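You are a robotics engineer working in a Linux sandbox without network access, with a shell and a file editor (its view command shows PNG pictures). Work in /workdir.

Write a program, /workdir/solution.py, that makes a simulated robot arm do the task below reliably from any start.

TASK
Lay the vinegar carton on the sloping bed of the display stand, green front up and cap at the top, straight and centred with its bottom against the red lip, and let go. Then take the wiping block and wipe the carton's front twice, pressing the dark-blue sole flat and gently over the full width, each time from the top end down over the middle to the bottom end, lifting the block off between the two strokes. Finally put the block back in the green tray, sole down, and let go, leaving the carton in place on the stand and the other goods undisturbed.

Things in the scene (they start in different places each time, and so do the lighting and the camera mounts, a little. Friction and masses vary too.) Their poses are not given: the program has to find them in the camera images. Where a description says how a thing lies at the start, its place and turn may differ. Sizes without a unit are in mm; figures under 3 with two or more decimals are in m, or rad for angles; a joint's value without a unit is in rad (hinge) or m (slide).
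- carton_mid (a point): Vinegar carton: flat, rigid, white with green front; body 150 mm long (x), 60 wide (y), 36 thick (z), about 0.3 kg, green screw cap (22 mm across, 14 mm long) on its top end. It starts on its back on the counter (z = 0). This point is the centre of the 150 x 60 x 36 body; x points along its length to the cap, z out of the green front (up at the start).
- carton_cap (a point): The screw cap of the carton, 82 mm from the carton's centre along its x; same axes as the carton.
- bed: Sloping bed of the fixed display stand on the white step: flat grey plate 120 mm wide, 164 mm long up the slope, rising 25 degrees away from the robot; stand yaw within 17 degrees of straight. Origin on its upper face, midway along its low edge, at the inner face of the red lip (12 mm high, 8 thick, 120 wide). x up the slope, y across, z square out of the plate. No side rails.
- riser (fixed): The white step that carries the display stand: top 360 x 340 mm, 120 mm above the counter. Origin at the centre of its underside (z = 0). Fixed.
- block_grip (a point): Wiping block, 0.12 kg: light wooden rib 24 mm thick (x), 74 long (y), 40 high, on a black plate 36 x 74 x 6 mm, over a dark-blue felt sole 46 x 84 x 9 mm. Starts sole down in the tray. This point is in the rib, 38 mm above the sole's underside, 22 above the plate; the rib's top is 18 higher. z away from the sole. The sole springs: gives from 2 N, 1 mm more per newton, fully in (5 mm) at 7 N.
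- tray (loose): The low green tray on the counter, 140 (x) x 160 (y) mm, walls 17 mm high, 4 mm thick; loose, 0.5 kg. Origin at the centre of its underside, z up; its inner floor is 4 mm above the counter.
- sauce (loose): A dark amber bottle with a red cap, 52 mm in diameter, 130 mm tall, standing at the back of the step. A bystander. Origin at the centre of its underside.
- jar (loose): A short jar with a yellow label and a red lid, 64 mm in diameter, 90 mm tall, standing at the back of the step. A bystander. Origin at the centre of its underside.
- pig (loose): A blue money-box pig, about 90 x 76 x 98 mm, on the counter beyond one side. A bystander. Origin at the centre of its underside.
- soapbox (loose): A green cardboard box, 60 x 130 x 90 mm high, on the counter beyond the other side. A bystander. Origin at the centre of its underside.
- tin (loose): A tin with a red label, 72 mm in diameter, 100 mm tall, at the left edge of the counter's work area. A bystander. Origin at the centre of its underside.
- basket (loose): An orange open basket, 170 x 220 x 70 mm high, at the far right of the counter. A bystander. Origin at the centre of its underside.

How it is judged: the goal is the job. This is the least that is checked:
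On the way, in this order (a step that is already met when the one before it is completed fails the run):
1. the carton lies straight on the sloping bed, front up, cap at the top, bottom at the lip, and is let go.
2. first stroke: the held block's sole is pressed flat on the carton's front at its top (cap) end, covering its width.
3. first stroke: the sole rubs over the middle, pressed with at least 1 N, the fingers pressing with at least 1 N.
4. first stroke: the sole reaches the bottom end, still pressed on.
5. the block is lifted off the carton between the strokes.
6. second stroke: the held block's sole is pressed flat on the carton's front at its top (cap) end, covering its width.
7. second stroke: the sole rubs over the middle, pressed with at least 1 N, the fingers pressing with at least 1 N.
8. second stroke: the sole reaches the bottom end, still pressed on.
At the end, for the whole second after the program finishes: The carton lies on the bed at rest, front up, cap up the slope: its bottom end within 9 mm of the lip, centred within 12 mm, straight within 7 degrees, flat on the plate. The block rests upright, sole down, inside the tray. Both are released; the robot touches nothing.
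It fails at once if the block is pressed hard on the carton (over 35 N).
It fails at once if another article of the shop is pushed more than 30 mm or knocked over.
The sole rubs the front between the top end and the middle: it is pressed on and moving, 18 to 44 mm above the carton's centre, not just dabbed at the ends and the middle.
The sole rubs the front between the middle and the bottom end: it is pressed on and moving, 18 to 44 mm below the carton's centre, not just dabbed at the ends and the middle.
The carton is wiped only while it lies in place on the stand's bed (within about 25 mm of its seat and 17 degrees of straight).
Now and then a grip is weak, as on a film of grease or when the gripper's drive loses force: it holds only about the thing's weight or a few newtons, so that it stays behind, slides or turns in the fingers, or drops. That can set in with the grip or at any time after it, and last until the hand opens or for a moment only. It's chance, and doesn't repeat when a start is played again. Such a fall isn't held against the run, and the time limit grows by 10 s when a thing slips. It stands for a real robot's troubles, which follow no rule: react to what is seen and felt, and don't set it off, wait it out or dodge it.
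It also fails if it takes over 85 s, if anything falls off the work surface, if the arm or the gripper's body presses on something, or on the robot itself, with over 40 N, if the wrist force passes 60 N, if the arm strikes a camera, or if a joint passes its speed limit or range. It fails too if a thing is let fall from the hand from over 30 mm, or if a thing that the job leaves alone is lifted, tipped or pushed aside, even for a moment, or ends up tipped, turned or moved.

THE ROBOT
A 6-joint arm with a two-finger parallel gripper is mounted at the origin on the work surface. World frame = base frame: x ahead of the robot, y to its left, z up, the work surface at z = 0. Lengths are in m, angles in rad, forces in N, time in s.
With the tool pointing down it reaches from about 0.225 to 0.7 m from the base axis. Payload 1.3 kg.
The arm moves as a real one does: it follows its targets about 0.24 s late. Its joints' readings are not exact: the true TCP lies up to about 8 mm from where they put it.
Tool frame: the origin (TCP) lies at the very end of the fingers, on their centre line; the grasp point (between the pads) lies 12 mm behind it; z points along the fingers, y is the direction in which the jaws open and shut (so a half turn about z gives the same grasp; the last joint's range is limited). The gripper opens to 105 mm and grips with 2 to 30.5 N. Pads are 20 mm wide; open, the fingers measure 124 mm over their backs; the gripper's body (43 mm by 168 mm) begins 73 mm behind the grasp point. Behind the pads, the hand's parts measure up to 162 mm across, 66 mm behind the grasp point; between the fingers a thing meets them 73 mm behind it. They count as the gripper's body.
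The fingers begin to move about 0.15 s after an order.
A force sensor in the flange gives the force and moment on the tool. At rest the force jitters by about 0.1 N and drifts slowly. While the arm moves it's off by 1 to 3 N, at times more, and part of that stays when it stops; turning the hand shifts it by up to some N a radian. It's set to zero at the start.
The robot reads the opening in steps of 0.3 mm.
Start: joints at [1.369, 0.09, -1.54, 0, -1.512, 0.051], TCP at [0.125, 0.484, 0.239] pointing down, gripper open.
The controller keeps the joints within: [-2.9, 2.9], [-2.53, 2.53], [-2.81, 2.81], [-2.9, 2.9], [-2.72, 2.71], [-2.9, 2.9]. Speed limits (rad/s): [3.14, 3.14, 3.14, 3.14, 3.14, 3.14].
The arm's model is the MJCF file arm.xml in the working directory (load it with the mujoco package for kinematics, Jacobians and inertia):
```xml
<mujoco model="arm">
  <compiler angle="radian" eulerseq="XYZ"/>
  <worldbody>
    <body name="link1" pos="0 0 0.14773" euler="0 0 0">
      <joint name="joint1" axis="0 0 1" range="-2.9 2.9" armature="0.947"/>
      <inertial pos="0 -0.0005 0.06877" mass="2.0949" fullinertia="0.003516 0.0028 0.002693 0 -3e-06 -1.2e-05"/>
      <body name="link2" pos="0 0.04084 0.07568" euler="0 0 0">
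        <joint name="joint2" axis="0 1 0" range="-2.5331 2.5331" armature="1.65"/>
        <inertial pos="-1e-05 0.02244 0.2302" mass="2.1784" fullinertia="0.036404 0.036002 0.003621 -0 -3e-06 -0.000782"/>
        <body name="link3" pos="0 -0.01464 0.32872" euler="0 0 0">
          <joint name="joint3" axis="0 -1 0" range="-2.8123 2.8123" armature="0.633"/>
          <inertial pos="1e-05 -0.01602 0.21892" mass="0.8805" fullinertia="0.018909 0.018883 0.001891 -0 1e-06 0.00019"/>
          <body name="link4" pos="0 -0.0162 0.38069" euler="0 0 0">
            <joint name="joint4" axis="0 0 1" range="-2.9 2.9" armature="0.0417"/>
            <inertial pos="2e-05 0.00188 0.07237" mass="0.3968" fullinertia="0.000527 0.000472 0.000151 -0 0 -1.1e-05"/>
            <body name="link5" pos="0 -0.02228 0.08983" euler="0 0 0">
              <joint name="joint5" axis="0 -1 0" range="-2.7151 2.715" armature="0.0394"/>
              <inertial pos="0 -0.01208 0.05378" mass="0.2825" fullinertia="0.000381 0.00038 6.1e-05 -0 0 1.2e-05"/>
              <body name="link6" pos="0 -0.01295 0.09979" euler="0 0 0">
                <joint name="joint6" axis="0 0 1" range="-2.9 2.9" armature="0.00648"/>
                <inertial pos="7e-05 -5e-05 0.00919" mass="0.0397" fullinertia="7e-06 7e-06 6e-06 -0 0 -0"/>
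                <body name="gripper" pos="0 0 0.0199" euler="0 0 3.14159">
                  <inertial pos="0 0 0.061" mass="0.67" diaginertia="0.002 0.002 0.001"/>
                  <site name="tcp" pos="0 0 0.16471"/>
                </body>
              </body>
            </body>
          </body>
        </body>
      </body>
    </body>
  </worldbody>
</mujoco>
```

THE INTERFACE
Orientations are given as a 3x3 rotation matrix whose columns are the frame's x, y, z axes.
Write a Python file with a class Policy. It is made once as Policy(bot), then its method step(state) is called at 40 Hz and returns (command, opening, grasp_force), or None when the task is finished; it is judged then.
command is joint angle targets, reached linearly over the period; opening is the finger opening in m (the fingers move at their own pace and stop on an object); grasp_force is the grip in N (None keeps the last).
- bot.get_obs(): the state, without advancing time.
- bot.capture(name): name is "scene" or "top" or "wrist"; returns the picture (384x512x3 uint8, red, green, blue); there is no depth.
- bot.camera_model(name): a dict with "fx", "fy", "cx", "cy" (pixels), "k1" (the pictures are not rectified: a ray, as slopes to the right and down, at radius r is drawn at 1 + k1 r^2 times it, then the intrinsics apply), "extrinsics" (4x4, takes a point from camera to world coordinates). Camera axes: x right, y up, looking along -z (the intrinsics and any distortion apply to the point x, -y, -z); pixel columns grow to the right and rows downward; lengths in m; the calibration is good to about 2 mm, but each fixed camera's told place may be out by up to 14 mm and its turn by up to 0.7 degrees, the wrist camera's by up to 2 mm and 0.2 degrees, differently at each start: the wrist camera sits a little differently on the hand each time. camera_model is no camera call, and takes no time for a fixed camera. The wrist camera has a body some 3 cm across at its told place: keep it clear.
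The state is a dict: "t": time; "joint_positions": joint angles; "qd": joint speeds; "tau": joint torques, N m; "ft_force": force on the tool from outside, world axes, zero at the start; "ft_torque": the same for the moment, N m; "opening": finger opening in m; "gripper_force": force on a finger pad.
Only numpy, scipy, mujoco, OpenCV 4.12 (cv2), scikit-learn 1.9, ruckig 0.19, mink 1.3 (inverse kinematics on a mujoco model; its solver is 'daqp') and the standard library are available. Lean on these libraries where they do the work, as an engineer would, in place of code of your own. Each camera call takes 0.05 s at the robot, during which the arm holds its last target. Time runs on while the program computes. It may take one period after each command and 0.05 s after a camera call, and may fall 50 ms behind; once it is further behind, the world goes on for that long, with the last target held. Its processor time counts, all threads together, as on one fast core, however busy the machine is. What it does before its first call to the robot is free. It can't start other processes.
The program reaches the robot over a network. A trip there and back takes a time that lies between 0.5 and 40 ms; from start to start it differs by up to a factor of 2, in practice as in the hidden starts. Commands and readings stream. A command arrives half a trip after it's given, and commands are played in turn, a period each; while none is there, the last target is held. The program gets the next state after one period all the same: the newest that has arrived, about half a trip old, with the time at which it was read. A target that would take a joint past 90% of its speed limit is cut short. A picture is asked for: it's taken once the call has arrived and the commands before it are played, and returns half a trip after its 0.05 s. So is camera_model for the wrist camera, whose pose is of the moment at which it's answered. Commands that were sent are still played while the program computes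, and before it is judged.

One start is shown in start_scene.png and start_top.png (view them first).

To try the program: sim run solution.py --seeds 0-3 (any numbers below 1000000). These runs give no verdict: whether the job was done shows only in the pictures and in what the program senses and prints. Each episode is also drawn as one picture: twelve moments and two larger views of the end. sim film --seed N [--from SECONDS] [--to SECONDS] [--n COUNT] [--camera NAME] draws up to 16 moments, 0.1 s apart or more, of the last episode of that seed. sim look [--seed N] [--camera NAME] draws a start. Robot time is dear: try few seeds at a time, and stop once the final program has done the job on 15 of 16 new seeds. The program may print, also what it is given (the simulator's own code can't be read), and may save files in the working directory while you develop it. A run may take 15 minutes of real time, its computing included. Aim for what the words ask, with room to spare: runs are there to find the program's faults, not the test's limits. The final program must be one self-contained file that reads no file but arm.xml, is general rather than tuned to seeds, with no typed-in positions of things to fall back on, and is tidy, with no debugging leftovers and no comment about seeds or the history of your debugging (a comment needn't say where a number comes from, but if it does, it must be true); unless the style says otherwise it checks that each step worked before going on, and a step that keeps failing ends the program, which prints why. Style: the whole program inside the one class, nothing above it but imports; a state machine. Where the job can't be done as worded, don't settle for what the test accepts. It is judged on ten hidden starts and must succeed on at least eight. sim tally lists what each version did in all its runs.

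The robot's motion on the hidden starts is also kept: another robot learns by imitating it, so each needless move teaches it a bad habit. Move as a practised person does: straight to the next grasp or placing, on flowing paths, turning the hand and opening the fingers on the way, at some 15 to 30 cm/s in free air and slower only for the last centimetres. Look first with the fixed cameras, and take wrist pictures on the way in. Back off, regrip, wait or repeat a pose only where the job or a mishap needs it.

View /workdir/start_scene.png

View /workdir/start_top.png

```bash
cd /workdir; ls -la; sim --help; sim run --help; sim look --help; sim film --help; nproc; python -V
```

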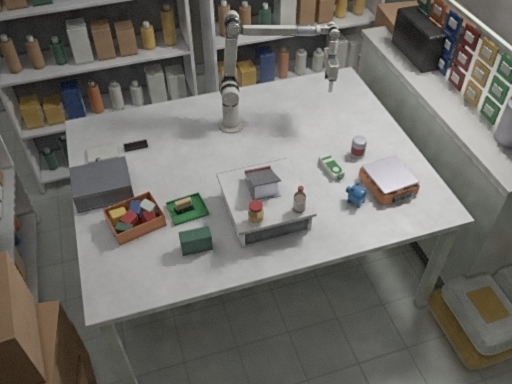

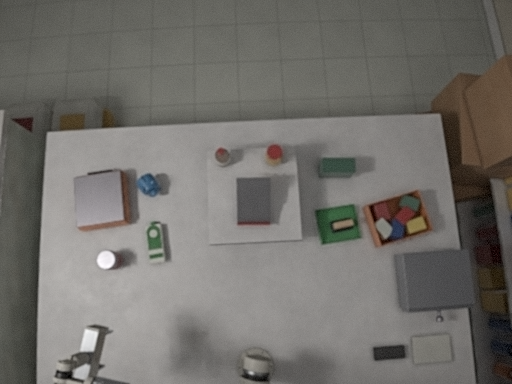

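```text
total 532
drwxr-xr-x  3 agent agent   4096 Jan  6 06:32 .
drwxr-xr-x 23 root  root    4096 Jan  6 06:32 ..
-rw-r--r--  1 agent agent   2062 Jan  1  1970 arm.xml
drwxr-xr-x  2 agent agent   4096 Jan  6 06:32 pics
-rw-r--r--  1 agent agent 270213 Jan  1  1970 start_scene.png
-rw-r--r--  1 agent agent 255182 Jan  1  1970 start_top.png
usage: sim [-h] {run,look,film,tally} ...

positional arguments:
  {run,look,film,tally}

options:
  -h, --help            show this help message and exit
usage: sim run [-h] [--seeds SEEDS] [--film] program

positional arguments:
  program

options:
  -h, --help     show this help message and exit
  --seeds SEEDS
  --film
usage: sim look [-h] [--seed SEED] [--camera CAMERA]

options:
  -h, --help       show this help message and exit
  --seed SEED
  --camera CAMERA
usage: sim film [-h] [--seed SEED] [--from START] [--to STOP] [--n N]
                [--camera CAMERA]

options:
  -h, --help       show this help message and exit
  --seed SEED
  --from START
  --to STOP
  --n N
  --camera CAMERA
4
Python 3.13.15
```

```bash
cd /workdir; for s in 0 1 2 3; do sim look --seed $s; done; sim look --seed 0 --camera wrist; sim look --seed 0 --camera top; ls -la . pics; sim tally
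```

```text
picture: /workdir/pics/look_1.png
picture: /workdir/pics/look_2.png
picture: /workdir/pics/look_3.png
picture: /workdir/pics/look_4.png
picture: /workdir/pics/look_5.png
picture: /workdir/pics/look_6.png
.:
total 532
drwxr-xr-x  3 agent agent   4096 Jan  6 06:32 .
drwxr-xr-x 23 root  root    4096 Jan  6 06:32 ..
-rw-r--r--  1 agent agent   2062 Jan  1  1970 arm.xml
drwxr-xr-x  2 agent agent   4096 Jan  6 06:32 pics
-rw-r--r--  1 agent agent 270213 Jan  1  1970 start_scene.png
-rw-r--r--  1 agent agent 255182 Jan  1  1970 start_top.png

pics:
total 1532
drwxr-xr-x 2 agent agent   4096 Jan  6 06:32 .
drwxr-xr-x 3 agent agent   4096 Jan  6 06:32 ..
-rw-r--r-- 1 agent agent 264664 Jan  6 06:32 look_1.png
-rw-r--r-- 1 agent agent 270126 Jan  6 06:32 look_2.png
-rw-r--r-- 1 agent agent 270578 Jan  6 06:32 look_3.png
-rw-r--r-- 1 agent agent 268232 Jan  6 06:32 look_4.png
-rw-r--r-- 1 agent agent 227391 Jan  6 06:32 look_5.png
-rw-r--r-- 1 agent agent 249621 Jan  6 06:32 look_6.png
no runs yet
```

```bash
cd /workdir; mkdir -p dev data; cat > dev/probe.py <<'E'
import numpy as np, pickle, time, os, glob
class Policy:
    def __init__(s, bot):
        d={}
        for n in ('top','scene','wrist'):
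            d[n]=(bot.capture(n),bot.camera_model(n))
        d['obs']=bot.get_obs()
        print(d['obs'])
        for n in ('top','scene','wrist'): print(n,d[n][1])
        pickle.dump(d,open('/workdir/data/p_%d.pkl'%time.time_ns(),'wb'))
    def step(s,st): return None
E
sim run dev/probe.py --seeds 0-7; ls data
```

View /workdir/pics/look_5.png

```text
seed 0: ran (1.54 s)
  peaks (forces smoothed over 0.04 s; joint_speed as a share of its limit): {'wrist_N': 0.02, 'joint_speed': 0.0}
  printed:
    {'t': 0.2333, 'joint_positions': array([ 1.36850161e+00,  9.09478980e-02, -1.53973050e+00,  1.16923117e-04,
           -1.51149676e+00,  5.04971218e-02]), 'qd': array([ 1.03284209e-03, -4.08034551e-04, -6.73817881e-04,  5.62821979e-05,
            2.96946430e-04, -2.25819578e-04]), 'tau': array([ 0.01749667, -9.26276022, 10.14418565, -0.35612817, -0.04138537,
           -0.02563318]), 'ft_force': array([-0.06972088, -0.07994999, -0.09687896]), 'ft_torque': array([ 6.15754136e-05, -1.14668419e-03, -7.99438099e-04]), 'gripper_force': 0.0, 'opening': 0.10514799999999999}
    top {'fx': 403.77160182727914, 'fy': 403.77160182727914, 'cx': 259.6519980688389, 'cy': 192.68984515961716, 'k1': -0.09308304012174357, 'extrinsics': array([[-0.0273402 ,  0.98006536, -0.19678519,  0.34071985],
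           [-0.99962225, -0.02735729,  0.00263205, -0.05100828],
           [-0.00280393,  0.19678282,  0.98044309,  1.60089866],
           [ 0.        ,  0.        ,  0.        ,  1.        ]])}
    scene {'fx': 521.0662615064904, 'fy': 521.0662615064904, 'cx': 257.3624298153799, 'cy': 189.77775952414032, 'k1': -0.04657796772248334, 'extrinsics': array([[ 0.32019308, -0.68379859,  0.65566445,  2.11729392],
           [ 0.94731846,  0.22525672, -0.22769968, -0.54719413],
           [ 0.0080079 ,  0.6940309 ,  0.71990067,  1.77061539],
           [ 0.        ,  0.        ,  0.        ,  1.        ]])}
    wrist {'fx': 302.05509374081157, 'fy': 302.05509374081157, 'cx': 257.139897147507, 'cy': 190.64996896138985, 'k1': 0.027878513871098024, 'extrinsics': array([[ 0.96829819,  0.24047104,  0.06761869,  0.14233883],
           [-0.24979231,  0.93381124,  0.2561257 ,  0.55109714],
           [-0.00155227, -0.26489668,  0.96427555,  0.38277635],
           [ 0.        ,  0.        ,  0.        ,  1.        ]])}
seed 1: ran (1.56 s)
  peaks (forces smoothed over 0.04 s; joint_speed as a share of its limit): {'wrist_N': 0.02, 'joint_speed': 0.0}
  printed:
    {'t': 0.25, 'joint_positions': array([ 1.36849900e+00,  9.09451117e-02, -1.53972680e+00,  1.15386677e-04,
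           -1.51149942e+00,  5.04985124e-02]), 'qd': array([-5.78897560e-04,  1.06061616e-06,  1.15876585e-03,  7.49978828e-06,
           -2.63919103e-04, -7.96121410e-04]), 'tau': array([ 0.01813234, -9.24539088, 10.13813969, -0.3449427 , -0.03257954,
            0.05790479]), 'ft_force': array([-0.10719938, -0.00246763, -0.40367212]), 'ft_torque': array([-0.00317598,  0.0040659 , -0.00160058]), 'gripper_force': 0.0, 'opening': 0.10514799999999999}
    top {'fx': 403.77160182727914, 'fy': 403.77160182727914, 'cx': 259.6519980688389, 'cy': 192.68984515961716, 'k1': -0.09308304012174357, 'extrinsics': array([[-0.0356989 ,  0.97847229, -0.20326723,  0.31331961],
           [-0.99925615, -0.0379175 , -0.00702959, -0.03741585],
           [-0.01458564,  0.20286508,  0.97909806,  1.6156061 ],
           [ 0.        ,  0.        ,  0.        ,  1.        ]])}
    scene {'fx': 521.0662615064904, 'fy': 521.0662615064904, 'cx': 257.3624298153799, 'cy': 189.77775952414032, 'k1': -0.04657796772248334, 'extrinsics': array([[ 0.32882884, -0.67877663,  0.65660786,  2.12354826],
           [ 0.94432415,  0.22814674, -0.23706744, -0.56627112],
           [ 0.0111129 ,  0.69800527,  0.71600639,  1.72457914],
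           [ 0.        ,  0.        ,  0.        ,  1.        ]])}
    wrist {'fx': 302.05509374081157, 'fy': 302.05509374081157, 'cx': 257.139897147507, 'cy': 190.64996896138985, 'k1': 0.027878513871098024, 'extrinsics': array([[ 0.96829825,  0.24047101,  0.06761802,  0.14233865],
           [-0.24979211,  0.93381175,  0.25612404,  0.55109753],
           [-0.0015521 , -0.2648949 ,  0.96427604,  0.38277849],
           [ 0.        ,  0.        ,  0.        ,  1.        ]])}
seed 2: ran (1.57 s)
  peaks (forces smoothed over 0.04 s; joint_speed as a share of its limit): {'wrist_N': 0.02, 'joint_speed': 0.0}
  printed:
    {'t': 0.2583, 'joint_positions': array([ 1.36849976e+00,  9.09489889e-02, -1.53972465e+00,  1.16166993e-04,
           -1.51149541e+00,  5.05019627e-02]), 'qd': array([-0.00096725, -0.00030904, -0.00063763,  0.00124846,  0.00112643,
            0.00095631]), 'tau': array([ 0.07357308, -9.2826479 , 10.17076364, -0.3709346 , -0.04921609,
           -0.06429383]), 'ft_force': array([ 0.1121802 , -0.12440862, -0.07410086]), 'ft_torque': array([-0.00429379, -0.00030394, -0.00408097]), 'gripper_force': 0.0, 'opening': 0.10514799999999999}
    top {'fx': 403.77160182727914, 'fy': 403.77160182727914, 'cx': 259.6519980688389, 'cy': 192.68984515961716, 'k1': -0.09308304012174357, 'extrinsics': array([[-8.10574814e-02,  9.75575966e-01, -2.04159789e-01,
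             3.31762145e-01],
           [-9.96709423e-01, -7.93184155e-02,  1.67007214e-02,
            -2.42863935e-02],
           [ 9.91914923e-05,  2.04841704e-01,  9.78795110e-01,
             1.62985350e+00],
           [ 0.00000000e+00,  0.00000000e+00,  0.00000000e+00,
             1.00000000e+00]])}
    scene {'fx': 521.0662615064904, 'fy': 521.0662615064904, 'cx': 257.3624298153799, 'cy': 189.77775952414032, 'k1': -0.04657796772248334, 'extrinsics': array([[ 0.32490113, -0.68085212,  0.65641423,  2.13403866],
           [ 0.94570039,  0.2408509 , -0.21826962, -0.53459137],
           [-0.00948862,  0.69168724,  0.72213484,  1.74845291],
           [ 0.        ,  0.        ,  0.        ,  1.        ]])}
    wrist {'fx': 302.05509374081157, 'fy': 302.05509374081157, 'cx': 257.139897147507, 'cy': 190.64996896138985, 'k1': 0.027878513871098024, 'extrinsics': array([[ 0.96829823,  0.24047109,  0.06761794,  0.14233886],
           [-0.24979215,  0.93381198,  0.25612313,  0.55109584],
           [-0.00155223, -0.26489401,  0.96427629,  0.38278117],
           [ 0.        ,  0.        ,  0.        ,  1.        ]])}
seed 3: ran (1.61 s)
  peaks (forces smoothed over 0.04 s; joint_speed as a share of its limit): {'wrist_N': 0.02, 'joint_speed': 0.0}
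  printed:
    {'t': 0.2917, 'joint_positions': array([ 1.36850007e+00,  9.09487699e-02, -1.53972106e+00,  1.20216748e-04,
           -1.51149689e+00,  5.04995985e-02]), 'qd': array([-0.00140674,  0.0007798 , -0.00095926,  0.00070939, -0.00036424,
           -0.00024204]), 'tau': array([ 3.51845942e-03, -9.25419229e+00,  1.01732186e+01, -3.80823858e-01,
            1.00287542e-02, -9.77254548e-04]), 'ft_force': array([ 0.01698973, -0.24378736,  0.05616851]), 'ft_torque': array([-0.00019092,  0.00338029,  0.00073602]), 'gripper_force': 0.0, 'opening': 0.10514799999999999}
    top {'fx': 403.77160182727914, 'fy': 403.77160182727914, 'cx': 259.6519980688389, 'cy': 192.68984515961716, 'k1': -0.09308304012174357, 'extrinsics': array([[ 0.02337225,  0.98386913, -0.17735632,  0.34386099],
           [-0.99972549,  0.02329188, -0.00253544, -0.04058661],
           [ 0.00163642,  0.1773669 ,  0.98414344,  1.62907617],
           [ 0.        ,  0.        ,  0.        ,  1.        ]])}
    scene {'fx': 521.0662615064904, 'fy': 521.0662615064904, 'cx': 257.3624298153799, 'cy': 189.77775952414032, 'k1': -0.04657796772248334, 'extrinsics': array([[ 0.31659153, -0.68704472,  0.65401786,  2.13586557],
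           [ 0.94853776,  0.2342281 , -0.21310402, -0.54822536],
           [-0.00677737,  0.68782756,  0.72584248,  1.75030692],
           [ 0.        ,  0.        ,  0.        ,  1.        ]])}
    wrist {'fx': 302.05509374081157, 'fy': 302.05509374081157, 'cx': 257.139897147507, 'cy': 190.64996896138985, 'k1': 0.027878513871098024, 'extrinsics': array([[ 0.96829818,  0.24047159,  0.06761698,  0.14233911],
           [-0.24979238,  0.93381348,  0.25611746,  0.551098  ],
           [-0.00155267, -0.26488827,  0.96427786,  0.3827818 ],
           [ 0.        ,  0.        ,  0.        ,  1.        ]])}
seed 4: ran (1.55 s)
  peaks (forces smoothed over 0.04 s; joint_speed as a share of its limit): {'wrist_N': 0.02, 'joint_speed': 0.0}
  printed:
    {'t': 0.2417, 'joint_positions': array([ 1.36849878e+00,  9.09505012e-02, -1.53972907e+00,  1.13433205e-04,
           -1.51149449e+00,  5.04967377e-02]), 'qd': array([ 0.00051778, -0.00062769, -0.00024467,  0.00060716, -0.00081569,
            0.00074327]), 'tau': array([ 0.02703052, -9.28671738, 10.13783085, -0.36206286,  0.03063304,
           -0.03082424]), 'ft_force': array([-0.06333931,  0.08321434,  0.02058233]), 'ft_torque': array([-0.00391133,  0.00072077, -0.00078761]), 'gripper_force': 0.0, 'opening': 0.10514799999999999}
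    top {'fx': 403.77160182727914, 'fy': 403.77160182727914, 'cx': 259.6519980688389, 'cy': 192.68984515961716, 'k1': -0.09308304012174357, 'extrinsics': array([[ 0.0670503 ,  0.97679111, -0.20342905,  0.31601625],
           [-0.99774709,  0.06609876, -0.01147606, -0.05168025],
           [ 0.00223669,  0.20374022,  0.97902243,  1.61549845],
           [ 0.        ,  0.        ,  0.        ,  1.        ]])}
    scene {'fx': 521.0662615064904, 'fy': 521.0662615064904, 'cx': 257.3624298153799, 'cy': 189.77775952414032, 'k1': -0.04657796772248334, 'extrinsics': array([[ 0.31797063, -0.67293744,  0.66786965,  2.13258207],
           [ 0.94805774,  0.23237201, -0.21723205, -0.52556731],
           [-0.00901063,  0.70225241,  0.71187103,  1.75679609],
           [ 0.        ,  0.        ,  0.        ,  1.        ]])}
    wrist {'fx': 302.05509374081157, 'fy': 302.05509374081157, 'cx': 257.139897147507, 'cy': 190.64996896138985, 'k1': 0.027878513871098024, 'extrinsics': array([[ 0.96829825,  0.24047101,  0.06761802,  0.14233849],
           [-0.24979211,  0.93381175,  0.25612404,  0.55109823],
           [-0.0015521 , -0.2648949 ,  0.96427604,  0.38277851],
           [ 0.        ,  0.        ,  0.        ,  1.        ]])}
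seed 5: ran (1.6 s)
  peaks (forces smoothed over 0.04 s; joint_speed as a share of its limit): {'wrist_N': 0.02, 'joint_speed': 0.0}
  printed:
    {'t': 0.2833, 'joint_positions': array([ 1.36849912e+00,  9.09509320e-02, -1.53972251e+00,  1.17259533e-04,
           -1.51149503e+00,  5.04989885e-02]), 'qd': array([ 1.26796082e-03, -9.37956457e-05,  2.09278623e-03, -6.80823161e-04,
           -5.48692047e-04, -6.48614893e-04]), 'tau': array([-1.03345308e-02, -9.26304747e+00,  1.02090964e+01, -2.94370731e-01,
           -4.98284438e-03,  2.10029420e-02]), 'ft_force': array([-0.07225998,  0.05040468, -0.28831775]), 'ft_torque': array([-0.00221212,  0.00536894, -0.00090081]), 'gripper_force': 0.0, 'opening': 0.10514799999999999}
    top {'fx': 403.77160182727914, 'fy': 403.77160182727914, 'cx': 259.6519980688389, 'cy': 192.68984515961716, 'k1': -0.09308304012174357, 'extrinsics': array([[-0.0213788 ,  0.98043572, -0.19567509,  0.32742678],
           [-0.99970422, -0.01869422,  0.01555641, -0.02818374],
           [ 0.01159407,  0.19594979,  0.98054539,  1.60552182],
           [ 0.        ,  0.        ,  0.        ,  1.        ]])}
    scene {'fx': 521.0662615064904, 'fy': 521.0662615064904, 'cx': 257.3624298153799, 'cy': 189.77775952414032, 'k1': -0.04657796772248334, 'extrinsics': array([[ 0.30398994, -0.68905781,  0.65786735,  2.12744316],
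           [ 0.9526201 ,  0.21242952, -0.21768935, -0.55434193],
           [ 0.0102501 ,  0.69287303,  0.72098676,  1.75316077],
           [ 0.        ,  0.        ,  0.        ,  1.        ]])}
    wrist {'fx': 302.05509374081157, 'fy': 302.05509374081157, 'cx': 257.139897147507, 'cy': 190.64996896138985, 'k1': 0.027878513871098024, 'extrinsics': array([[ 0.96829814,  0.2404717 ,  0.0676171 ,  0.1423392 ],
           [-0.24979251,  0.93381316,  0.2561185 ,  0.55109649],
           [-0.00155249, -0.26488931,  0.96427758,  0.38278282],
           [ 0.        ,  0.        ,  0.        ,  1.        ]])}
seed 6: ran (1.59 s)
  peaks (forces smoothed over 0.04 s; joint_speed as a share of its limit): {'wrist_N': 0.02, 'joint_speed': 0.0}
  printed:
    {'t': 0.275, 'joint_positions': array([ 1.36850183e+00,  9.09493729e-02, -1.53972197e+00,  1.14603414e-04,
           -1.51149573e+00,  5.05027149e-02]), 'qd': array([ 0.00078257, -0.00014464,  0.00096493, -0.00105953,  0.00019174,
           -0.0002812 ]), 'tau': array([ 1.76756359e-02, -9.30260379e+00,  1.01141483e+01, -2.86471757e-01,
            4.45328196e-03, -4.02070886e-03]), 'ft_force': array([-0.16200259,  0.18316565,  0.29448738]), 'ft_torque': array([-0.00080298,  0.00101032, -0.00424292]), 'gripper_force': 0.0, 'opening': 0.10514799999999999}
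    top {'fx': 403.77160182727914, 'fy': 403.77160182727914, 'cx': 259.6519980688389, 'cy': 192.68984515961716, 'k1': -0.09308304012174357, 'extrinsics': array([[ 0.01570072,  0.98193209, -0.18858115,  0.3510559 ],
           [-0.99984111,  0.01701057,  0.00532928, -0.05218454],
           [ 0.00844087,  0.18846751,  0.98204315,  1.61365324],
           [ 0.        ,  0.        ,  0.        ,  1.        ]])}
    scene {'fx': 521.0662615064904, 'fy': 521.0662615064904, 'cx': 257.3624298153799, 'cy': 189.77775952414032, 'k1': -0.04657796772248334, 'extrinsics': array([[ 0.31860885, -0.68840926,  0.65159888,  2.12083939],
           [ 0.94787323,  0.22778115, -0.22282749, -0.54625527],
           [ 0.00497456,  0.68862794,  0.7250978 ,  1.76201957],
           [ 0.        ,  0.        ,  0.        ,  1.        ]])}
    wrist {'fx': 302.05509374081157, 'fy': 302.05509374081157, 'cx': 257.139897147507, 'cy': 190.64996896138985, 'k1': 0.027878513871098024, 'extrinsics': array([[ 0.96829815,  0.24047163,  0.06761713,  0.14233896],
           [-0.24979246,  0.93381286,  0.25611965,  0.5510982 ],
           [-0.00155223, -0.26489044,  0.96427727,  0.38278093],
           [ 0.        ,  0.        ,  0.        ,  1.        ]])}
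seed 7: ran (1.6 s)
  peaks (forces smoothed over 0.04 s; joint_speed as a share of its limit): {'wrist_N': 0.02, 'joint_speed': 0.0}
  printed:
    {'t': 0.2833, 'joint_positions': array([ 1.36849893e+00,  9.09457315e-02, -1.53972417e+00,  1.16559809e-04,
           -1.51150072e+00,  5.05009075e-02]), 'qd': array([ 8.62674423e-04, -8.51030285e-05,  7.79549500e-04, -4.63948727e-04,
           -4.49543310e-05, -1.19864002e-03]), 'tau': array([-3.33853070e-03, -9.29073556e+00,  1.01672714e+01, -3.19236274e-01,
           -2.80632546e-02,  6.00185232e-02]), 'ft_force': array([-0.04014581,  0.06989699, -0.29349303]), 'ft_torque': array([ 0.00636475,  0.00127802, -0.00042181]), 'gripper_force': 0.0, 'opening': 0.10514799999999999}
    top {'fx': 403.77160182727914, 'fy': 403.77160182727914, 'cx': 259.6519980688389, 'cy': 192.68984515961716, 'k1': -0.09308304012174357, 'extrinsics': array([[ 0.09562862,  0.97205112, -0.21441034,  0.30810464],
           [-0.99539032,  0.09496087, -0.01343679, -0.05107091],
           [ 0.00729935,  0.21470692,  0.97665125,  1.60169367],
           [ 0.        ,  0.        ,  0.        ,  1.        ]])}
    scene {'fx': 521.0662615064904, 'fy': 521.0662615064904, 'cx': 257.3624298153799, 'cy': 189.77775952414032, 'k1': -0.04657796772248334, 'extrinsics': array([[ 0.34712718, -0.66740688,  0.65884047,  2.10940207],
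           [ 0.93763875,  0.2607265 , -0.22990275, -0.55777021],
           [-0.0183385 ,  0.69755985,  0.71629181,  1.72654729],
           [ 0.        ,  0.        ,  0.        ,  1.        ]])}
    wrist {'fx': 302.05509374081157, 'fy': 302.05509374081157, 'cx': 257.139897147507, 'cy': 190.64996896138985, 'k1': 0.027878513871098024, 'extrinsics': array([[ 0.96829814,  0.2404717 ,  0.0676171 ,  0.14233856],
           [-0.24979251,  0.93381316,  0.2561185 ,  0.55109946],
           [-0.00155249, -0.26488931,  0.96427758,  0.38278231],
           [ 0.        ,  0.        ,  0.        ,  1.        ]])}
8 run
p_1799217166404600687.pkl
p_1799217166413846535.pkl
p_1799217166417490724.pkl
p_1799217166441670461.pkl
p_1799217168807634440.pkl
p_1799217168807664105.pkl
p_1799217168823459365.pkl
p_1799217168842237957.pkl
```

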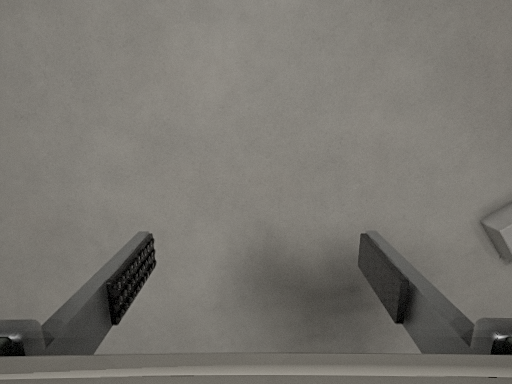

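```bash
cd /workdir; cat > dev/util.py <<'E'
import numpy as np, cv2, pickle, glob
def proj(m,P):
    E=m['extrinsics']; c=(P-E[:3,3])@E[:3,:3]
    x=c[...,0]/-c[...,2]; y=c[...,1]/c[...,2]
    k=1+m['k1']*(x*x+y*y)
    return np.stack([m['cx']+m['fx']*x*k,m['cy']+m['fy']*y*k],-1)
def ortho(img,m,z,x0,x1,y0,y1,res):
    X,Y=np.meshgrid(np.arange(x1,x0,-res),np.arange(y1,y0,-res),indexing='ij')
    uv=proj(m,np.stack([X,Y,X*0+z],-1)).astype('f4')
    return cv2.remap(img,uv[...,0],uv[...,1],cv2.INTER_CUBIC)
E
cat > dev/v1.py <<'E'
from util import *
ims=[]
for f in sorted(glob.glob('data/p_*')):
    d=pickle.load(open(f,'rb'))
    ims.append(ortho(*d['top'],0.03,0.25,0.85,-0.65,0.65,0.0016))
cv2.imwrite('v.png',np.vstack([np.hstack(ims[i:i+2]) for i in range(0,8,2)])[...,::-1])
import mujoco
np.set_printoptions(precision=4,suppress=True)
m=mujoco.MjModel.from_xml_path('arm.xml');dd=mujoco.MjData(m);dd.qpos[:]=d['obs']['joint_positions'];mujoco.mj_kinematics(m,dd)
T=np.eye(4);T[:3,:3]=dd.site_xmat[0].reshape(3,3);T[:3,3]=dd.site_xpos[0]
print(T);print(np.linalg.inv(T)@d['wrist'][1]['extrinsics'])
E
python dev/v1.py
```

View /workdir/v.png

```text
[[ 0.2501  0.9682 -0.0002  0.125 ]
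 [ 0.9682 -0.2501 -0.0005  0.4841]
 [-0.0006 -0.0001 -1.      0.2382]
 [ 0.      0.      0.      1.    ]]
[[ 0.0003  0.9644  0.2643  0.0691]
 [ 1.     -0.0007  0.0013  0.    ]
 [ 0.0015  0.2643 -0.9644 -0.1446]
 [ 0.      0.      0.      1.    ]]
```

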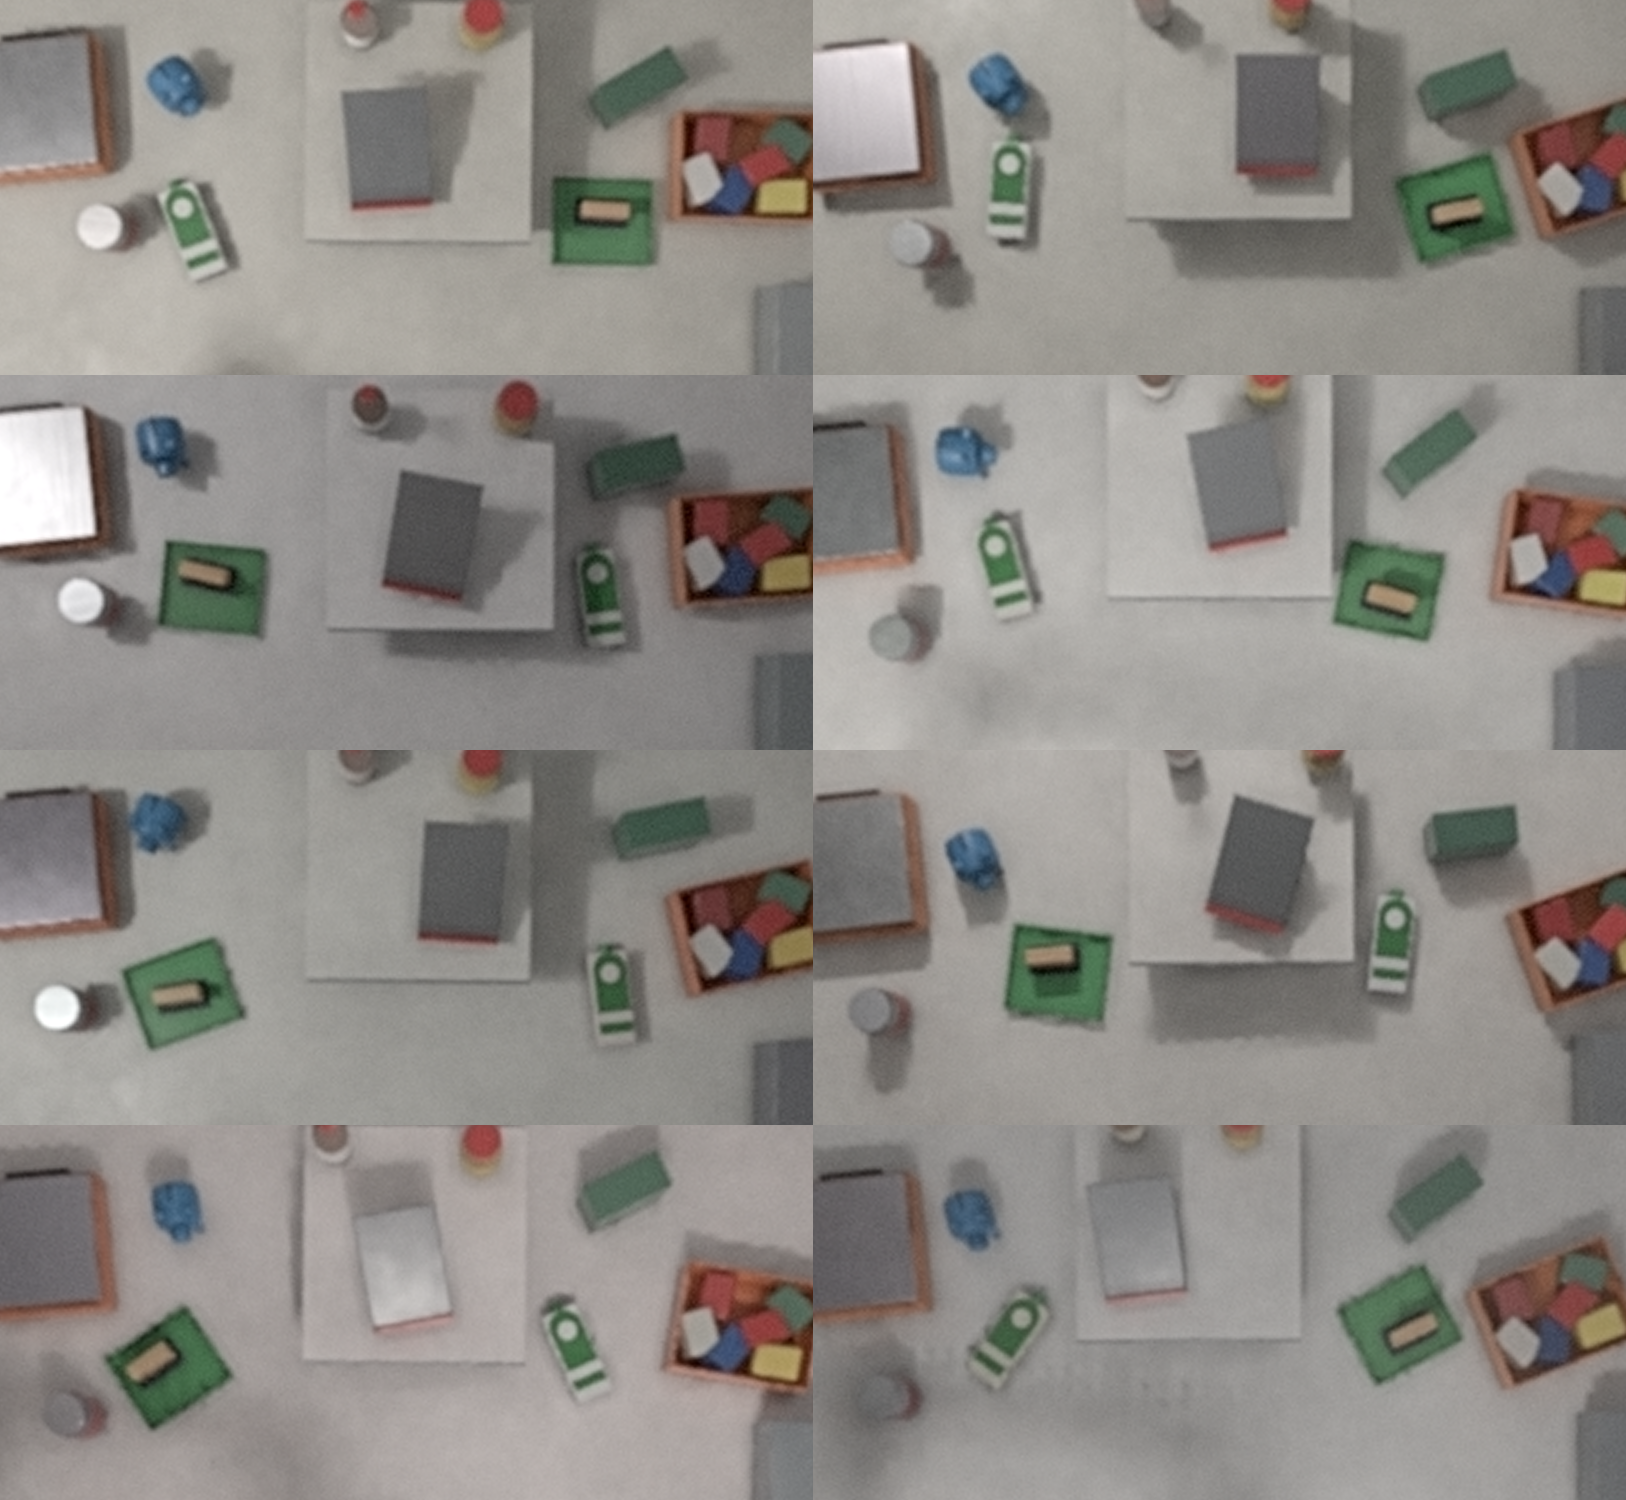

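```bash
cd /workdir; mkdir -p looks; time (for s in $(seq 8 55); do f=$(sim look --seed $s --camera top | awk '{print $2}'); mv $f looks/top_$s.png; done)
cat > dev/v2.py <<'E'
from util import *
ims=[cv2.resize(cv2.imread(f'looks/top_{s}.png')[130:300,70:440],None,fx=1.1,fy=1.1) for s in range(8,40)]
cv2.imwrite('v.png',np.vstack([np.hstack(ims[i:i+4]) for i in range(0,32,4)]))
ims=[cv2.resize(pickle.load(open(f,'rb'))['scene'][0][130:270,150:400],None,fx=3,fy=3,interpolation=cv2.INTER_CUBIC) for f in sorted(glob.glob('data/p_*'))[:4]]
cv2.imwrite('v2.png',np.vstack([np.hstack(ims[i:i+2]) for i in range(0,4,2)])[...,::-1])
E
python dev/v2.py
```

View /workdir/v.png

View /workdir/v2.png

```text

real	1m1.833s
user	0m1.224s
sys	0m0.327s
```

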